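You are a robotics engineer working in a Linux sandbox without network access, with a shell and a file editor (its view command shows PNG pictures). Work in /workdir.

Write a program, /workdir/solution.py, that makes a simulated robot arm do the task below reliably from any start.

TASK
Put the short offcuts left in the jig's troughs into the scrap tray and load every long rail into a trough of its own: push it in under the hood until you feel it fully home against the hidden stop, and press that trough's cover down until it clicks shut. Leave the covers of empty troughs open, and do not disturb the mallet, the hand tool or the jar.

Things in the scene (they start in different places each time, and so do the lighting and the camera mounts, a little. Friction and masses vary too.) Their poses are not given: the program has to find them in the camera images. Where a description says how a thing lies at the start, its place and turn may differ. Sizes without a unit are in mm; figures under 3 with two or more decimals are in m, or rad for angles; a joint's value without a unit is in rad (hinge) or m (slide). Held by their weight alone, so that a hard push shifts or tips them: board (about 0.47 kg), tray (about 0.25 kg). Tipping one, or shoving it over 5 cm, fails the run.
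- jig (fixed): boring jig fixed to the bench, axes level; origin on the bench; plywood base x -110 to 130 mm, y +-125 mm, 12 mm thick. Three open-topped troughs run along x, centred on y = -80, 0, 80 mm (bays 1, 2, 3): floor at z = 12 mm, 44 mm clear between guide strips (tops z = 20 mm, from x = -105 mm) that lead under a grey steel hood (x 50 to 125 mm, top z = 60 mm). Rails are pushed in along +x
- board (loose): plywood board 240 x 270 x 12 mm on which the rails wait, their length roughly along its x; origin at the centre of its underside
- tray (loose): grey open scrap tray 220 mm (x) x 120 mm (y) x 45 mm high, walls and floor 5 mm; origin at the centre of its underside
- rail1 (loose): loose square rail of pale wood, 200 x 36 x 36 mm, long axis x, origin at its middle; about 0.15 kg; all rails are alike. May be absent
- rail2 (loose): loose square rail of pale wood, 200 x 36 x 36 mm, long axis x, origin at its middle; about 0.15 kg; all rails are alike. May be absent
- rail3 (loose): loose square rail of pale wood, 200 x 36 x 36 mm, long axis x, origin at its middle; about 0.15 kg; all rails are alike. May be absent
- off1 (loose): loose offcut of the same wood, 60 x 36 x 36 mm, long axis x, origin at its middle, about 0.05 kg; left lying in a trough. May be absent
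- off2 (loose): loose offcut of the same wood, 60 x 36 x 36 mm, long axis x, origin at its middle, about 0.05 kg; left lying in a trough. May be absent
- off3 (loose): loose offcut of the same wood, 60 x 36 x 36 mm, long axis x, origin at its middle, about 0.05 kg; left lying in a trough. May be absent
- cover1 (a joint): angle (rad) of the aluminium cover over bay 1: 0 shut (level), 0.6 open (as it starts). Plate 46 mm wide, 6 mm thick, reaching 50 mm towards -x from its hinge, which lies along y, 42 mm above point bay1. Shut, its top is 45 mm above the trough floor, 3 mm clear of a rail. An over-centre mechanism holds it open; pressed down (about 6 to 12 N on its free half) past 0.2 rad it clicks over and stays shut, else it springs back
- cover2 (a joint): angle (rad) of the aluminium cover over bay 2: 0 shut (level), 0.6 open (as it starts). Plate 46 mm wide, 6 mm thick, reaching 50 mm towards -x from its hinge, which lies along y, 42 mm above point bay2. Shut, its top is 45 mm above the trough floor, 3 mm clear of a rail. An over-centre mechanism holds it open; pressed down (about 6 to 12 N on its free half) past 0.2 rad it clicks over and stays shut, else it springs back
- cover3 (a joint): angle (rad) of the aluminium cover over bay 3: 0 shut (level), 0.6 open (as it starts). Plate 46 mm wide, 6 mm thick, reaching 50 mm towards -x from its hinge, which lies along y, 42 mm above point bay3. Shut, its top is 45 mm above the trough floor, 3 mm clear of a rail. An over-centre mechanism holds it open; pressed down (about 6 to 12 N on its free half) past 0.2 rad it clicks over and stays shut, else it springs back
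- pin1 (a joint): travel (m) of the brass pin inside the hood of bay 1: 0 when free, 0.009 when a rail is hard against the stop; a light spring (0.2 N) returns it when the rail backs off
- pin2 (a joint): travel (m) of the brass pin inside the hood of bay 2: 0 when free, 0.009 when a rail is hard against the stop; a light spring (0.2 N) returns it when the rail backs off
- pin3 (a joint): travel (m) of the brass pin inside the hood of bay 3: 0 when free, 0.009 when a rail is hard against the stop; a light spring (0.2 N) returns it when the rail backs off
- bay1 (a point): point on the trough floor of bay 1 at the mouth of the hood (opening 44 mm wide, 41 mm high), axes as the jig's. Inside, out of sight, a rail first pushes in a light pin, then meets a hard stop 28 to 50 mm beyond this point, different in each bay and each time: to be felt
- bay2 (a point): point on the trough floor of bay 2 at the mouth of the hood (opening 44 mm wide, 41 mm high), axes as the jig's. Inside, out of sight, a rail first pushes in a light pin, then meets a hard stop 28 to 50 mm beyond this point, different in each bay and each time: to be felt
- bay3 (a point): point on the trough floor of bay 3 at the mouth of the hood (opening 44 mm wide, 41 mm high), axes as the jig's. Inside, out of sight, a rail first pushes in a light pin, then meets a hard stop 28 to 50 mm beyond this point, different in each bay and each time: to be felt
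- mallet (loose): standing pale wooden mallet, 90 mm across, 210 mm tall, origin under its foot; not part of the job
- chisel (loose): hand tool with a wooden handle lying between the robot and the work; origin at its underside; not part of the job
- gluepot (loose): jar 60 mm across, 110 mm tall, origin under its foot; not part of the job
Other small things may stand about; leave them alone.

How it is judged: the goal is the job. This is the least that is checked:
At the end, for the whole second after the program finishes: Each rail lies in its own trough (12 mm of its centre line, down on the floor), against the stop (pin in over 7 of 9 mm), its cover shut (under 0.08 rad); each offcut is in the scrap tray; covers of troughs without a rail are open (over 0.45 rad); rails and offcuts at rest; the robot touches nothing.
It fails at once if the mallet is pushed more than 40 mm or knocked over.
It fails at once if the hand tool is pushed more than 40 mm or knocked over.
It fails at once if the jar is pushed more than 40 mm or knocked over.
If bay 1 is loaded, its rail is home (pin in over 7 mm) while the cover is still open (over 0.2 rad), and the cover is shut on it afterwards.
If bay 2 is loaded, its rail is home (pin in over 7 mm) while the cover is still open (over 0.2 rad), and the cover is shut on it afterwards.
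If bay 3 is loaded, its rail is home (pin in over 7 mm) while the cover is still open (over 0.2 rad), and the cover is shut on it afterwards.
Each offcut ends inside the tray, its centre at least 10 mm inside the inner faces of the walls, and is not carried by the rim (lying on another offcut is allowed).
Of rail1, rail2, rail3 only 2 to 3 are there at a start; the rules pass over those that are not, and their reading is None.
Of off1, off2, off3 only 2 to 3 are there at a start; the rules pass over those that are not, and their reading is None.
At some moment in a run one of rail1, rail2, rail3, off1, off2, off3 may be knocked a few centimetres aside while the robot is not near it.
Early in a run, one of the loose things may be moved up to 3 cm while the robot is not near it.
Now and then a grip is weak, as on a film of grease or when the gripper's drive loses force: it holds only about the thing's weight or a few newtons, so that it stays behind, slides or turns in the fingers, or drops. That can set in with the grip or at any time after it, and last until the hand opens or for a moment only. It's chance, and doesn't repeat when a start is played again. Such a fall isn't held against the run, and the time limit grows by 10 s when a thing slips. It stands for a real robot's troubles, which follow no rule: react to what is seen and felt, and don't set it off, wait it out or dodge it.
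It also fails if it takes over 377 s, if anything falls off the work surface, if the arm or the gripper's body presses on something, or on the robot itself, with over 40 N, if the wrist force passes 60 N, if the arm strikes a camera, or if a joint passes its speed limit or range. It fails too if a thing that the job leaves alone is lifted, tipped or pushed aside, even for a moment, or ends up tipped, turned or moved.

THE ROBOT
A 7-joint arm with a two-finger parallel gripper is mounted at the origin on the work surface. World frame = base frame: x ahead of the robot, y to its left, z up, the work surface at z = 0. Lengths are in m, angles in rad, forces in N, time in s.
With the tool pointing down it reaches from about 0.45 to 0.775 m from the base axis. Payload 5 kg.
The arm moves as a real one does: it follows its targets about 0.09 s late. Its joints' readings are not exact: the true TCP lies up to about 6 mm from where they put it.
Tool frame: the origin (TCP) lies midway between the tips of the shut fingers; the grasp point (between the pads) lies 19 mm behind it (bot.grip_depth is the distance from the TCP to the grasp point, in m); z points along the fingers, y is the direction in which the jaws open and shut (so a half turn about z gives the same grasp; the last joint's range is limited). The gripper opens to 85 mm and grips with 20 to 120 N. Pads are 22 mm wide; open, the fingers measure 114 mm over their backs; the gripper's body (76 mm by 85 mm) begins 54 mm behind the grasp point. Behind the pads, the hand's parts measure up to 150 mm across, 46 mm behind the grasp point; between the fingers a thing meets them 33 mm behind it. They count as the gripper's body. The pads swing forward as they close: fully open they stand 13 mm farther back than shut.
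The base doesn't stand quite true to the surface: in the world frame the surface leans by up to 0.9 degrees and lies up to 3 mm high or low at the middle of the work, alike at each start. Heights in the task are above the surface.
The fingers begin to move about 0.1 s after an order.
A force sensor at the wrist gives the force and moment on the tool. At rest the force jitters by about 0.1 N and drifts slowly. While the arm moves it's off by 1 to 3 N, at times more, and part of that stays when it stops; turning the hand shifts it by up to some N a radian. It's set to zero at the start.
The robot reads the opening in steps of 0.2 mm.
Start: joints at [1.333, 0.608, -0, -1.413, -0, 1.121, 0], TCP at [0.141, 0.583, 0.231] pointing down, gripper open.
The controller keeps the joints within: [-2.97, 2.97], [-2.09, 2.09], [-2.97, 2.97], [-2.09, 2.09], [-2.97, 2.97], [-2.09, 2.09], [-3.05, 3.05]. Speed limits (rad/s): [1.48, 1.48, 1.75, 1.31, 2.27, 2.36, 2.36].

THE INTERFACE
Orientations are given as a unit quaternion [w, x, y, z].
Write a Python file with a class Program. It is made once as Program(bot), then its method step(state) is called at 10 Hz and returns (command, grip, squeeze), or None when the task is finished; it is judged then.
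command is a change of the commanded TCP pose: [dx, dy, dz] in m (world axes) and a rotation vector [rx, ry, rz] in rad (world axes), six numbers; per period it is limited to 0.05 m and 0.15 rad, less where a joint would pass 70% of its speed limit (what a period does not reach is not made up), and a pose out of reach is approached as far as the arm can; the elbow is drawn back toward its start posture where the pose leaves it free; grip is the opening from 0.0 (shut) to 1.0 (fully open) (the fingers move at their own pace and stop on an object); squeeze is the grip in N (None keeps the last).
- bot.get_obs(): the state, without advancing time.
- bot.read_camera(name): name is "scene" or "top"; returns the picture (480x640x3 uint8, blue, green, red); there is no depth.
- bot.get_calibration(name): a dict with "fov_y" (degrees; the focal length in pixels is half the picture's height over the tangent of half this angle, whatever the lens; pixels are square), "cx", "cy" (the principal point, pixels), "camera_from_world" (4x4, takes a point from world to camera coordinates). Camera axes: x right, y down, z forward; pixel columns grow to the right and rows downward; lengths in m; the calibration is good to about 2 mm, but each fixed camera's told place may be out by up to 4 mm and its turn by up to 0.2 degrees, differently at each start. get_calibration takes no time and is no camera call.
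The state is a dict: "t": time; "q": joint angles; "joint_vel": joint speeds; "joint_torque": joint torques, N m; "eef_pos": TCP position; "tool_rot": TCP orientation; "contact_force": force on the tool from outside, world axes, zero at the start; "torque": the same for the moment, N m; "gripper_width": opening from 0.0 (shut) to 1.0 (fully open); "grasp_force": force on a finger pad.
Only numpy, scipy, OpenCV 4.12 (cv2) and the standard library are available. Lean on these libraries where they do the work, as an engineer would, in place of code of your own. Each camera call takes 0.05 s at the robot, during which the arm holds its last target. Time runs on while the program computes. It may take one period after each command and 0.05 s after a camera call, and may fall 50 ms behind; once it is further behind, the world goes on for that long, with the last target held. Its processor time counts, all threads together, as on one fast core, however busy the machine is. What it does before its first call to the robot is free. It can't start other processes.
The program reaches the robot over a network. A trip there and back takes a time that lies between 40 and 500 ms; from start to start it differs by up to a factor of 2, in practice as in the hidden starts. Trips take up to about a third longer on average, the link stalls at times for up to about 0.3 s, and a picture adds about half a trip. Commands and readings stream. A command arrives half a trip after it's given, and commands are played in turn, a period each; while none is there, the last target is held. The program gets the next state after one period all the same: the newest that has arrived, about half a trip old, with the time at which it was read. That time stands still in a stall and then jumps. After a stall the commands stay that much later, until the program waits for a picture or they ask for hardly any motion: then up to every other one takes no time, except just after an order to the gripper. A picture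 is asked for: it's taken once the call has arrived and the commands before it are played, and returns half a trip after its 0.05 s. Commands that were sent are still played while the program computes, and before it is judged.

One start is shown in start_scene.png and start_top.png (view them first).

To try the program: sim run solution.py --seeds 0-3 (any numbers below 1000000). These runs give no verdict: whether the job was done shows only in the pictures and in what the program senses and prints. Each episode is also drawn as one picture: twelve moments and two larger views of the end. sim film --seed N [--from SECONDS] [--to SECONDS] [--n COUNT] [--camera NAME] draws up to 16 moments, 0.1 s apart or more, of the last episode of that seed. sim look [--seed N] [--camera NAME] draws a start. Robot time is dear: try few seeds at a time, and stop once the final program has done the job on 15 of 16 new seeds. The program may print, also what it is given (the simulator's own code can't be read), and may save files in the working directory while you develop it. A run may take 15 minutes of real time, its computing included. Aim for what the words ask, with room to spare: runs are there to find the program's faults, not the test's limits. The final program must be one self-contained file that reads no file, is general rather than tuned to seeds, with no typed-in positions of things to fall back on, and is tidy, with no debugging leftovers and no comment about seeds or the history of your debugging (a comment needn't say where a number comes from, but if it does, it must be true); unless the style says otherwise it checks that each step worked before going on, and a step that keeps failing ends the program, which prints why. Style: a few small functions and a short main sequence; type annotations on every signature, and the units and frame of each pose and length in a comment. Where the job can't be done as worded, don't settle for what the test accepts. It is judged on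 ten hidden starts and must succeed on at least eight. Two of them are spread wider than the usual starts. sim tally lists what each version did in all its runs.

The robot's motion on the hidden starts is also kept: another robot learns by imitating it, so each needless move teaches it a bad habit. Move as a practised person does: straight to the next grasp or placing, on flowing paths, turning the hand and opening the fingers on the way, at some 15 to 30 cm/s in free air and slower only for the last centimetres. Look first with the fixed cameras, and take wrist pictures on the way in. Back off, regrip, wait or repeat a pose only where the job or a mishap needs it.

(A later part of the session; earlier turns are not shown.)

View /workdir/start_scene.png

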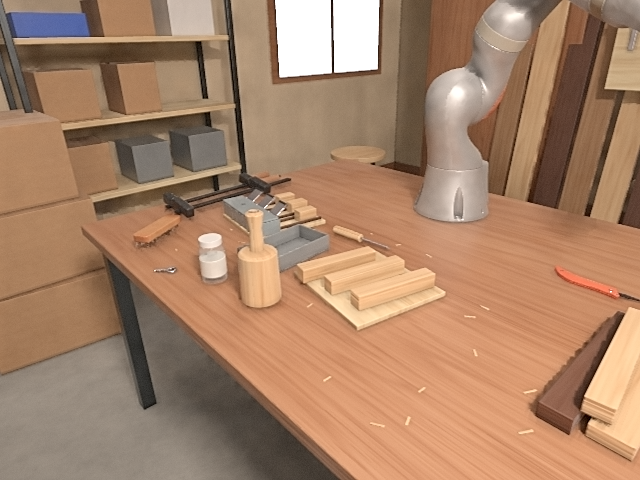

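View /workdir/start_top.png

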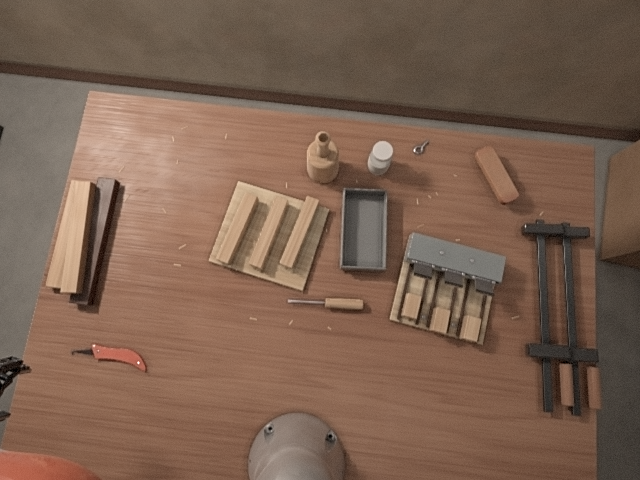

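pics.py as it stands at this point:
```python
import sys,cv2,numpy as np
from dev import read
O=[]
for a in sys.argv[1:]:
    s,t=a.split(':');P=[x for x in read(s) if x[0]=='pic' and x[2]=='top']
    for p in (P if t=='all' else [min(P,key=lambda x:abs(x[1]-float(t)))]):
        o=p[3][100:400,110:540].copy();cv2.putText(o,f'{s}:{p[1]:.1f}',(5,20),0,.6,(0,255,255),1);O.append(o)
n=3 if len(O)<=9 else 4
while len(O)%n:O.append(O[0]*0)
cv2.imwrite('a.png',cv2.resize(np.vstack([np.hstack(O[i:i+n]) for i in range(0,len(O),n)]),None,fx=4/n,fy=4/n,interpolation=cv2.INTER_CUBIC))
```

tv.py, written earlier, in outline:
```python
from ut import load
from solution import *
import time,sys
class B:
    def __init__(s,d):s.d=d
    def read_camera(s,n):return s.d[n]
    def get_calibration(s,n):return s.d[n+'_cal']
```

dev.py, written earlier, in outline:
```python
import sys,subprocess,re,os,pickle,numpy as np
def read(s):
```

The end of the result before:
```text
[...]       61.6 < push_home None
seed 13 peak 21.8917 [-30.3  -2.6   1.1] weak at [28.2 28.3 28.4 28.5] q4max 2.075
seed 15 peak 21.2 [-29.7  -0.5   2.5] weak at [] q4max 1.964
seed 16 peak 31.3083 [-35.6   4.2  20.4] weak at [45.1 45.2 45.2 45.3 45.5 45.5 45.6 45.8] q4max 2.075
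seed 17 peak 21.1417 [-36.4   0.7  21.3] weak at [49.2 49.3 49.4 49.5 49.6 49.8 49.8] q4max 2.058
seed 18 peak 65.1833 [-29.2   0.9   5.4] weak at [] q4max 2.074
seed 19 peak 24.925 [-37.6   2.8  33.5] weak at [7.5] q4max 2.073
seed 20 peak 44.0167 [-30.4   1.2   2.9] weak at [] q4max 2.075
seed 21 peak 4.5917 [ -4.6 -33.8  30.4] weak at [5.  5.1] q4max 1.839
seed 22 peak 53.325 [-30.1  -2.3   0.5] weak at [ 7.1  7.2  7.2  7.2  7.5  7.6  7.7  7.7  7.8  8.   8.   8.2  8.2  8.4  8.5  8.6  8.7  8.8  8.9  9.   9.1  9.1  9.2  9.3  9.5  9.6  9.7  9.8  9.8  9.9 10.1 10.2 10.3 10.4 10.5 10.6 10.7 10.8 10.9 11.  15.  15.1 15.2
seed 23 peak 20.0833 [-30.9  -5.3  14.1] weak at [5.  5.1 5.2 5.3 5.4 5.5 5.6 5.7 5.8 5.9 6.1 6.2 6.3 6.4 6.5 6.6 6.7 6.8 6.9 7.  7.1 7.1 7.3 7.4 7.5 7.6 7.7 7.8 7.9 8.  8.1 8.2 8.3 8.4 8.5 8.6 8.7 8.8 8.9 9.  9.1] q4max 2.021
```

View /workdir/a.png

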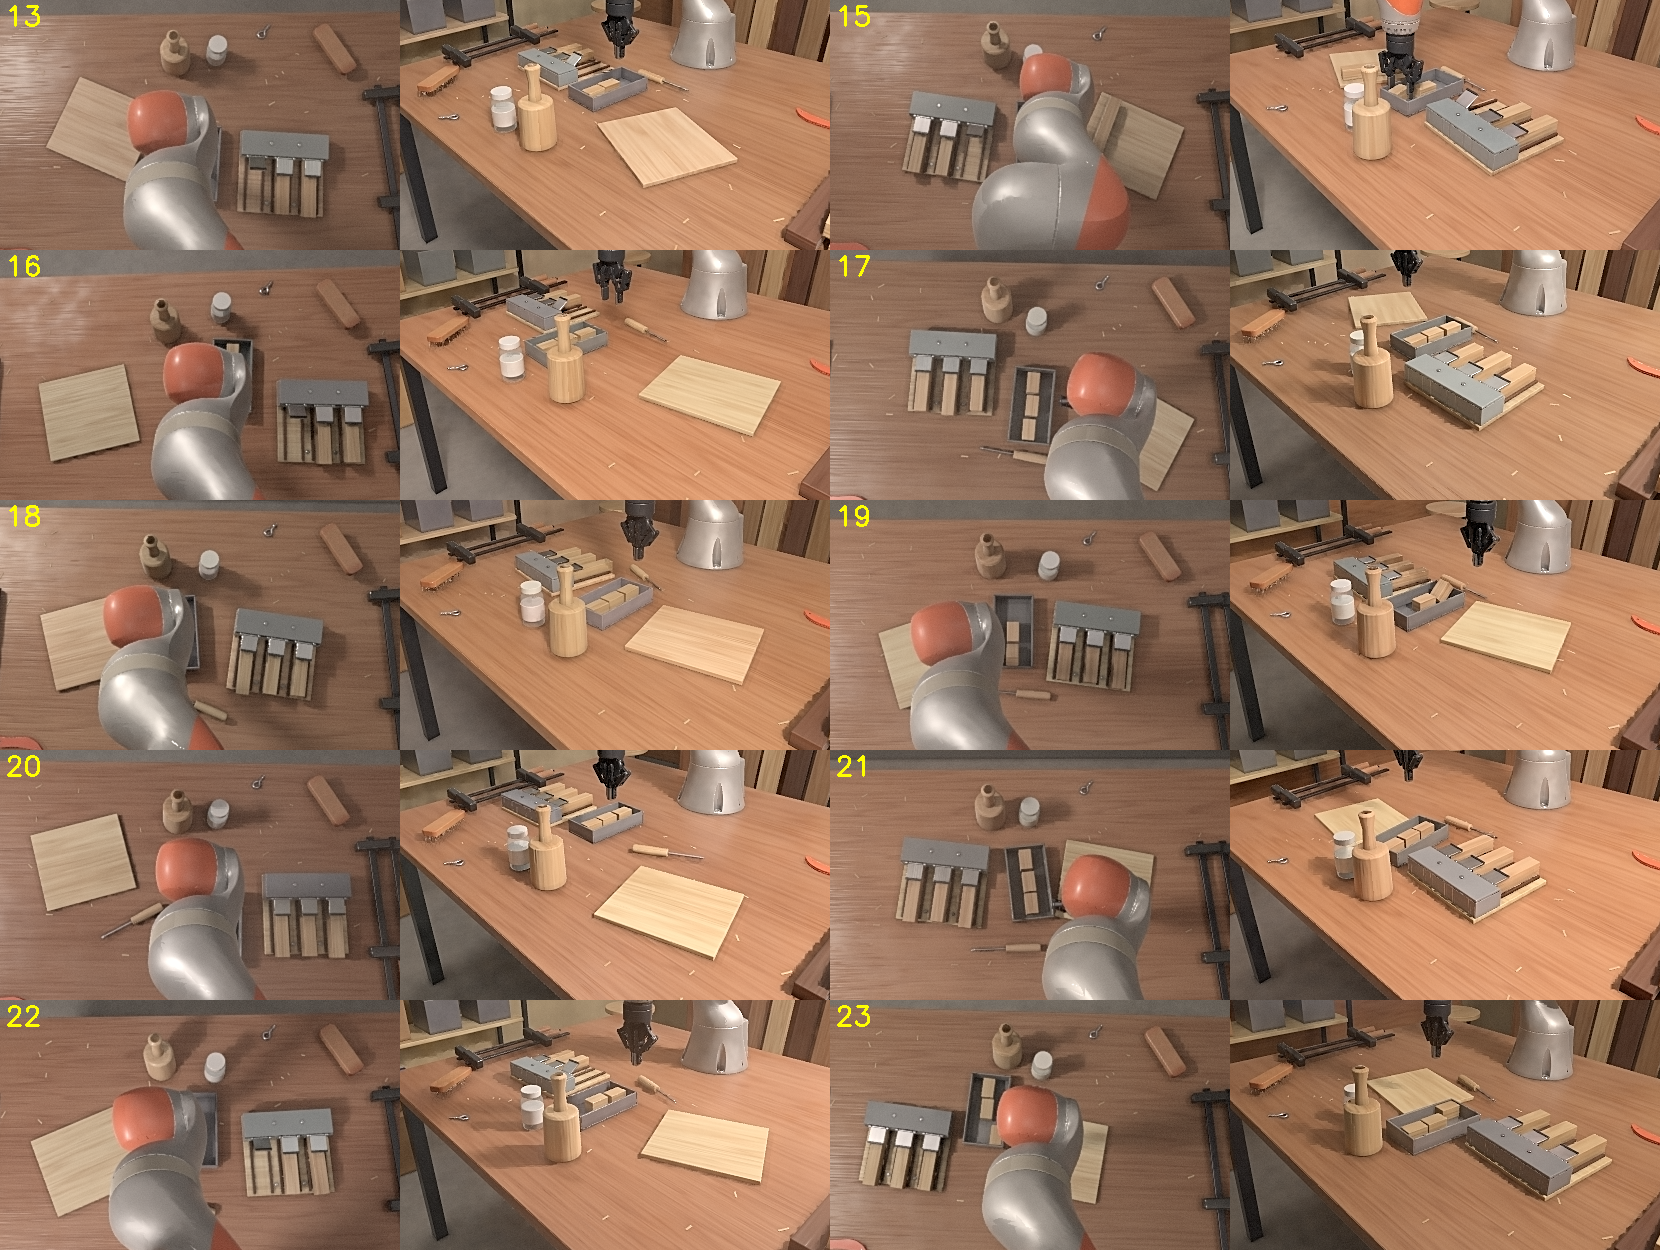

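```bash
cd /workdir; python3 dev.py rows 15 50.3 52; python3 dev.py rows 19 23.6 25.3;python3 dev.py rows 17 20.3 21.4; python3 dev.py rows 19 32 33.6; python3 dev.py rows 16 15.5 16.6; python3 dev.py rows 16 20 21.7; python3 pics.py 15:44 15:48.4 19:5 19:13 19:29 19:36 16:15 23:47 23:70; python3 - <<'E'
from tv import *
d=load(14);S=Scene(B(d));v=View(B(d),'top')
for s,p in find_faces(v, OFFCUT, shifted(S.jig, (-0.05, 0, FLOOR + SIDE)), 0.09, 0):print(s,local(S.jig,p))
from dev import read
L=read(15);P=[x for x in L if x[0]=='pic'];S=Scene(B({'top':P[0][3],'top_cal':P[0][4],'scene':P[1][3],'scene_cal':P[1][4]}))
print(S.tray,local(S.tray,[x[1] for x in L if x[0]=='row'][-1][6:9]))
E
```

View /workdir/a.png

```text
50.31 [ 111.6 -263.5   84.3] 0.000 [  85.9 -200.4  109.9] F [ 0.3 -0.3 -0.9] Ty -0.02 w55.1 0
50.39 [ 112.3 -265.2   68.4] 0.000 [  93.8 -219.9  109.1] F [-0.2 -1.0 -0.3] Ty -0.02 w55.1 0
50.49 [ 112.3 -265.2   53.9] 0.000 [ 102.1 -240.0  105.8] F [ 1.4 -1.9  1.1] Ty -0.04 w55.1 0
50.61 [ 112.3 -265.2   42.6] 0.000 [ 108.8 -256.4   96.1] F [ 1.5 -2.0  1.2] Ty -0.05 w55.1 0
50.68 [ 112.3 -265.2   34.1] 0.000 [ 111.1 -262.0   86.6] F [ 0.7 -2.0  1.7] Ty -0.03 w55.1 0
50.81 [ 112.3 -265.2   27.5] 0.000 [ 112.3 -265.0   67.6] F [ 0.2 -0.5 -0.6] Ty -0.02 w55.1 0
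50.91 [ 112.3 -265.2   22.7] 0.000 [ 112.2 -265.2   54.1] F [-0.1 -0.8  0.6] Ty -0.02 w55.1 0
51.00 [ 112.3 -265.2   20.0] 0.000 [ 112.3 -265.2   44.0] F [-0.1  0.1 -0.8] Ty -0.01 w55.1 0
23.68 [-32.7 -80.0  30.5] 0.007 [-35.9 -80.0  30.4] F [-1.5 -0.1 -0.1] Ty 0.29 w35.5 15
23.74 [-32.4 -80.0  30.5] 0.007 [-35.6 -80.0  30.4] F [-1.1 -0.0 -0.1] Ty 0.27 w35.5 15
23.88 [-31.8 -80.0  30.5] 0.007 [-34.9 -80.0  30.4] F [-1.3 -0.6 -0.3] Ty 0.28 w35.5 15
23.98 [-31.2 -80.0  30.5] 0.007 [-34.4 -80.0  30.4] F [-1.1 -0.1 -0.0] Ty 0.28 w35.5 15
24.07 [-30.5 -80.0  30.5] 0.007 [-33.7 -80.0  30.4] F [-1.0 -0.0 -0.5] Ty 0.28 w35.5 15
24.15 [-30.1 -80.0  30.5] 0.007 [-33.3 -80.0  30.4] F [-1.4 -0.3 -0.5] Ty 0.27 w35.5 15
24.26 [-29.6 -80.0  30.5] 0.007 [-32.8 -80.0  30.4] F [-1.4 -0.3 -0.3] Ty 0.28 w35.5 15
24.36 [-29.3 -80.0  30.5] 0.007 [-32.5 -80.0  30.5] F [-7.0  0.2  8.3] Ty 1.44 w35.1 41
24.48 [-29.2 -80.0  30.6] 0.008 [-32.4 -80.0  30.5] F [-14.9   0.9  14.9] Ty 3.04 w35.1 42
24.57 [-32.3 -80.0  30.6] 0.008 [-32.3 -80.0  30.5] F [-21.3   1.4  20.7] Ty 4.33 w35.1 43
24.68 [-32.3 -80.0  30.6] 0.008 [-32.2 -80.0  30.5] F [-27.5   2.0  25.9] Ty 5.56 w35.1 43
24.76 [-32.3 -80.0  30.6] 0.008 [-32.1 -80.0  30.5] F [-32.0   2.3  29.8] Ty 6.50 w35.1 44
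24.87 [-32.3 -80.0  30.6] 0.008 [-32.1 -80.0  30.5] F [-36.5   2.6  34.1] Ty 7.41 w35.1 44
24.9 < push_home None
24.9 > shut_cover
24.93 [-32.3 -80.0  32.4] 0.008 [-32.0 -80.0  30.5] F [-37.6   2.8  33.5] Ty 7.60 w35.1 44
25.03 [-32.3 -80.0  38.7] 0.008 [-32.2 -80.1  30.5] F [-24.7   1.3  20.7] Ty 4.88 w35.1 43
25.18 [-32.3 -80.0  50.4] 0.008 [-32.5 -80.1  30.5] F [ 0.4 -0.0 -0.4] Ty -0.02 w37.5 0
25.25 [-32.3 -80.0  66.6] 0.008 [-32.3 -80.0  30.6] F [ 0.3  0.4 -0.1] Ty -0.03 w47.3 0
20.32 [-41.0  80.0  32.5] 0.023 [-44.2  80.3  32.6] F [-7.9 -0.1 24.3] Ty 1.74 w34.9 50
20.48 [-40.0  80.0  32.7] 0.024 [-43.2  80.3  32.6] F [-5.9  0.0 18.0] Ty 1.26 w34.9 49
20.55 [-39.5  80.0  32.8] 0.025 [-42.7  80.3  32.7] F [-5.2  0.3 15.3] Ty 1.08 w34.9 49
20.68 [-39.1  80.0  32.9] 0.026 [-42.2  80.3  32.7] F [-12.1   0.7  16.9] Ty 2.43 w34.9 49
20.77 [-39.0  80.0  33.1] 0.027 [-42.2  80.3  32.7] F [-16.6   0.9  17.5] Ty 3.33 w34.9 49
20.82 [-42.1  80.0  33.1] 0.027 [-42.1  80.3  32.7] F [-19.8   1.0  18.4] Ty 3.96 w34.9 49
20.97 [-42.1  80.0  33.1] 0.027 [-42.0  80.3  32.7] F [-31.0   0.7  22.5] Ty 6.15 w34.9 50
21.07 [-42.1  80.0  33.1] 0.027 [-41.9  80.3  32.8] F [-35.5   0.8  22.6] Ty 7.02 w34.9 50
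21.14 [-42.1  80.0  33.1] 0.027 [-41.9  80.3  32.8] F [-36.4   0.7  21.3] Ty 7.15 w34.9 50
21.3 < push_home None
21.3 > shut_cover
21.27 [-42.1  80.0  34.9] 0.027 [-42.3  80.3  32.8] F [-13.4   1.6   4.0] Ty 2.33 w34.9 48
21.38 [-42.1  80.0  41.2] 0.027 [-42.3  80.2  33.0] F [ 0.1 -0.4  0.2] Ty -0.01 w38.4 0
32.00 [-46.0 186.8 122.8] 0.000 [-76.4  93.5 120.2] F [-0.6 -0.8  0.6] Ty 0.03 w35.5 20
32.08 [-38.6 209.4 118.7] 0.000 [-71.8 107.3 125.0] F [-1.4 -1.7  1.1] Ty 0.02 w35.5 20
32.15 [-33.4 225.2 110.4] 0.000 [-67.0 121.8 126.2] F [-0.7 -0.7 -0.4] Ty 0.01 w35.5 20
32.30 [-30.8 233.2  97.3] 0.000 [-54.5 160.0 124.8] F [ 0.3 -0.1 -0.2] Ty -0.03 w35.5 20
32.41 [-30.1 235.4  80.9] 0.000 [-45.4 187.7 122.3] F [ 0.5  0.4 -0.0] Ty -0.03 w35.5 20
32.48 [-30.1 235.4  64.7] 0.000 [-40.5 202.9 119.6] F [1.5 1.8 1.4] Ty -0.08 w35.5 20
32.59 [-30.1 235.4  51.3] 0.000 [-34.0 222.8 110.7] F [0.6 1.3 0.4] Ty -0.06 w35.5 20
32.69 [-30.1 235.4  41.4] 0.000 [-31.1 231.8  98.3] F [ 0.6  0.4 -0.1] Ty -0.03 w35.5 20
32.79 [-30.1 235.4  34.9] 0.000 [-30.1 235.0  82.6] F [ 0.4  1.6 -0.6] Ty -0.03 w35.5 20
32.90 [-30.1 235.4  31.2] 0.000 [-30.1 235.4  65.4] F [-0.3  0.6 -0.9] Ty -0.01 w35.5 20
33.00 [-30.1 235.4  29.4] 0.000 [-29.7 235.4  52.3] F [3.2 1.4 6.3] Ty -0.25 w35.5 22
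33.10 [-30.1 235.4  29.0] 0.000 [-29.7 235.4  42.4] F [2.5 1.0 6.6] Ty -0.18 w35.5 23
33.19 [-30.1 235.4  29.0] 0.000 [-29.7 235.4  36.2] F [2.8 0.4 6.4] Ty -0.15 w35.5 24
33.3 look -- 
33.3 < scrap_offcut True
33.3 > load_rail
33.3 > pick
33.31 [-30.1 235.4  30.8] 0.000 [-29.8 235.4  31.6] F [ 1.2 -0.1  1.8] Ty -0.07 w35.5 24
15.6 look --OO 
15.62 [ 30.7 592.6  29.0] 0.000 [ 30.6 592.6  24.1] F [-0.4  0.1 -0.2] Ty 0.01 w66.5 0
16.3 < pick [-1.1  0.  -0.3]
16.3 > insert_rail
16.28 [ 30.7 592.6  30.8] 0.000 [ 30.8 592.6  29.1] F [-0.0 -0.2  1.6] Ty -0.09 w35.5 21
16.40 [ 30.7 592.6  37.1] 0.000 [ 30.8 592.6  29.1] F [-0.1 -0.2  1.4] Ty -0.09 w35.5 21
16.49 [ 30.7 592.6  48.8] 0.000 [ 30.8 592.6  29.1] F [-0.1  0.2  1.6] Ty -0.04 w35.5 21
16.60 [ 30.7 592.6  65.0] 0.000 [ 30.7 592.6  29.4] F [-0.8 -0.2 -1.8] Ty 0.03 w35.3 24
20.00 [-126.0  -80.0   67.0] 0.160 [-137.1  -78.1  111.3] F [-0.7 -0.7 -1.5] Ty -0.14 w34.9 47
20.10 [-120.1  -80.0   63.1] 0.160 [-136.9  -79.8   96.0] F [-1.3 -0.3 -2.0] Ty -0.13 w34.9 47
20.18 [-114.3  -80.0   59.4] 0.160 [-135.5  -79.9   84.8] F [-1.3  0.6 -3.1] Ty -0.12 w34.9 47
20.26 [-109.0  -80.0   55.8] 0.158 [-133.2  -79.9   76.9] F [-0.3  0.4 -2.9] Ty -0.17 w34.9 47
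20.40 [-104.6  -80.0   52.7] 0.152 [-126.5  -79.9   67.6] F [-0.9  0.2 -1.8] Ty -0.14 w34.9 47
20.48 [-101.4  -80.0   50.1] 0.142 [-122.2  -79.9   64.5] F [-0.3  0.1 -2.2] Ty -0.17 w34.9 47
20.58 [-99.0 -80.0  47.8] 0.128 [-115.9  -80.0   60.3] F [-0.1 -0.2 -1.2] Ty -0.18 w34.9 47
20.68 [-96.8 -80.0  45.7] 0.114 [-110.4  -80.0   56.7] F [-0.3 -0.4 -1.4] Ty -0.18 w34.9 47
20.80 [-96.6 -80.0  45.6] 0.113 [-105.2  -80.1   53.1] F [-2.9  0.2  6.7] Ty -0.19 w34.9 48
20.88 [-95.6 -80.0  45.1] 0.108 [-102.3  -80.1   51.0] F [-2.2  0.0  4.3] Ty -0.21 w34.9 48
20.98 [-93.9 -80.0  44.1] 0.099 [-99.6 -80.1  48.6] F [-2.3 -0.2  4.2] Ty -0.21 w34.9 48
21.10 [-91.8 -80.0  42.9] 0.087 [-97.3 -80.1  46.3] F [-3.1  0.5  5.4] Ty -0.23 w34.9 48
21.19 [-90.0 -80.0  41.9] 0.078 [-96.7 -80.2  45.8] F [-3.8  0.7  6.2] Ty -0.19 w34.9 48
21.29 [-88.9 -80.0  41.3] 0.072 [-95.7 -80.2  45.3] F [-3.2  0.3  5.6] Ty -0.20 w34.9 48
21.39 [-88.5 -80.0  41.1] 0.070 [-94.2 -80.2  44.4] F [-3.5 -0.5  5.0] Ty -0.18 w34.9 48
21.48 [-88.5 -80.0  41.1] 0.070 [-92.5 -80.1  43.5] F [-3.0  0.1  4.0] Ty -0.20 w34.9 48
21.6 > regrip
21.57 [-88.5 -80.0  41.1] 0.070 [-90.8 -80.1  42.5] F [-3.0  0.5  3.6] Ty -0.18 w34.9 48
21.70 [-88.5 -80.0  41.1] 0.070 [-89.2 -80.1  41.5] F [-2.3  0.6  3.5] Ty -0.17 w34.9 48
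0.5608104 [-0.053  0.084  0.048]
0.5440287 [-0.041  0.003  0.048]
0.40919632 [-0.062 -0.063  0.048]
[ 0.533 -0.044  0.045  0.008  0.   ] [ 0.071 -0.02  -0.001]
```

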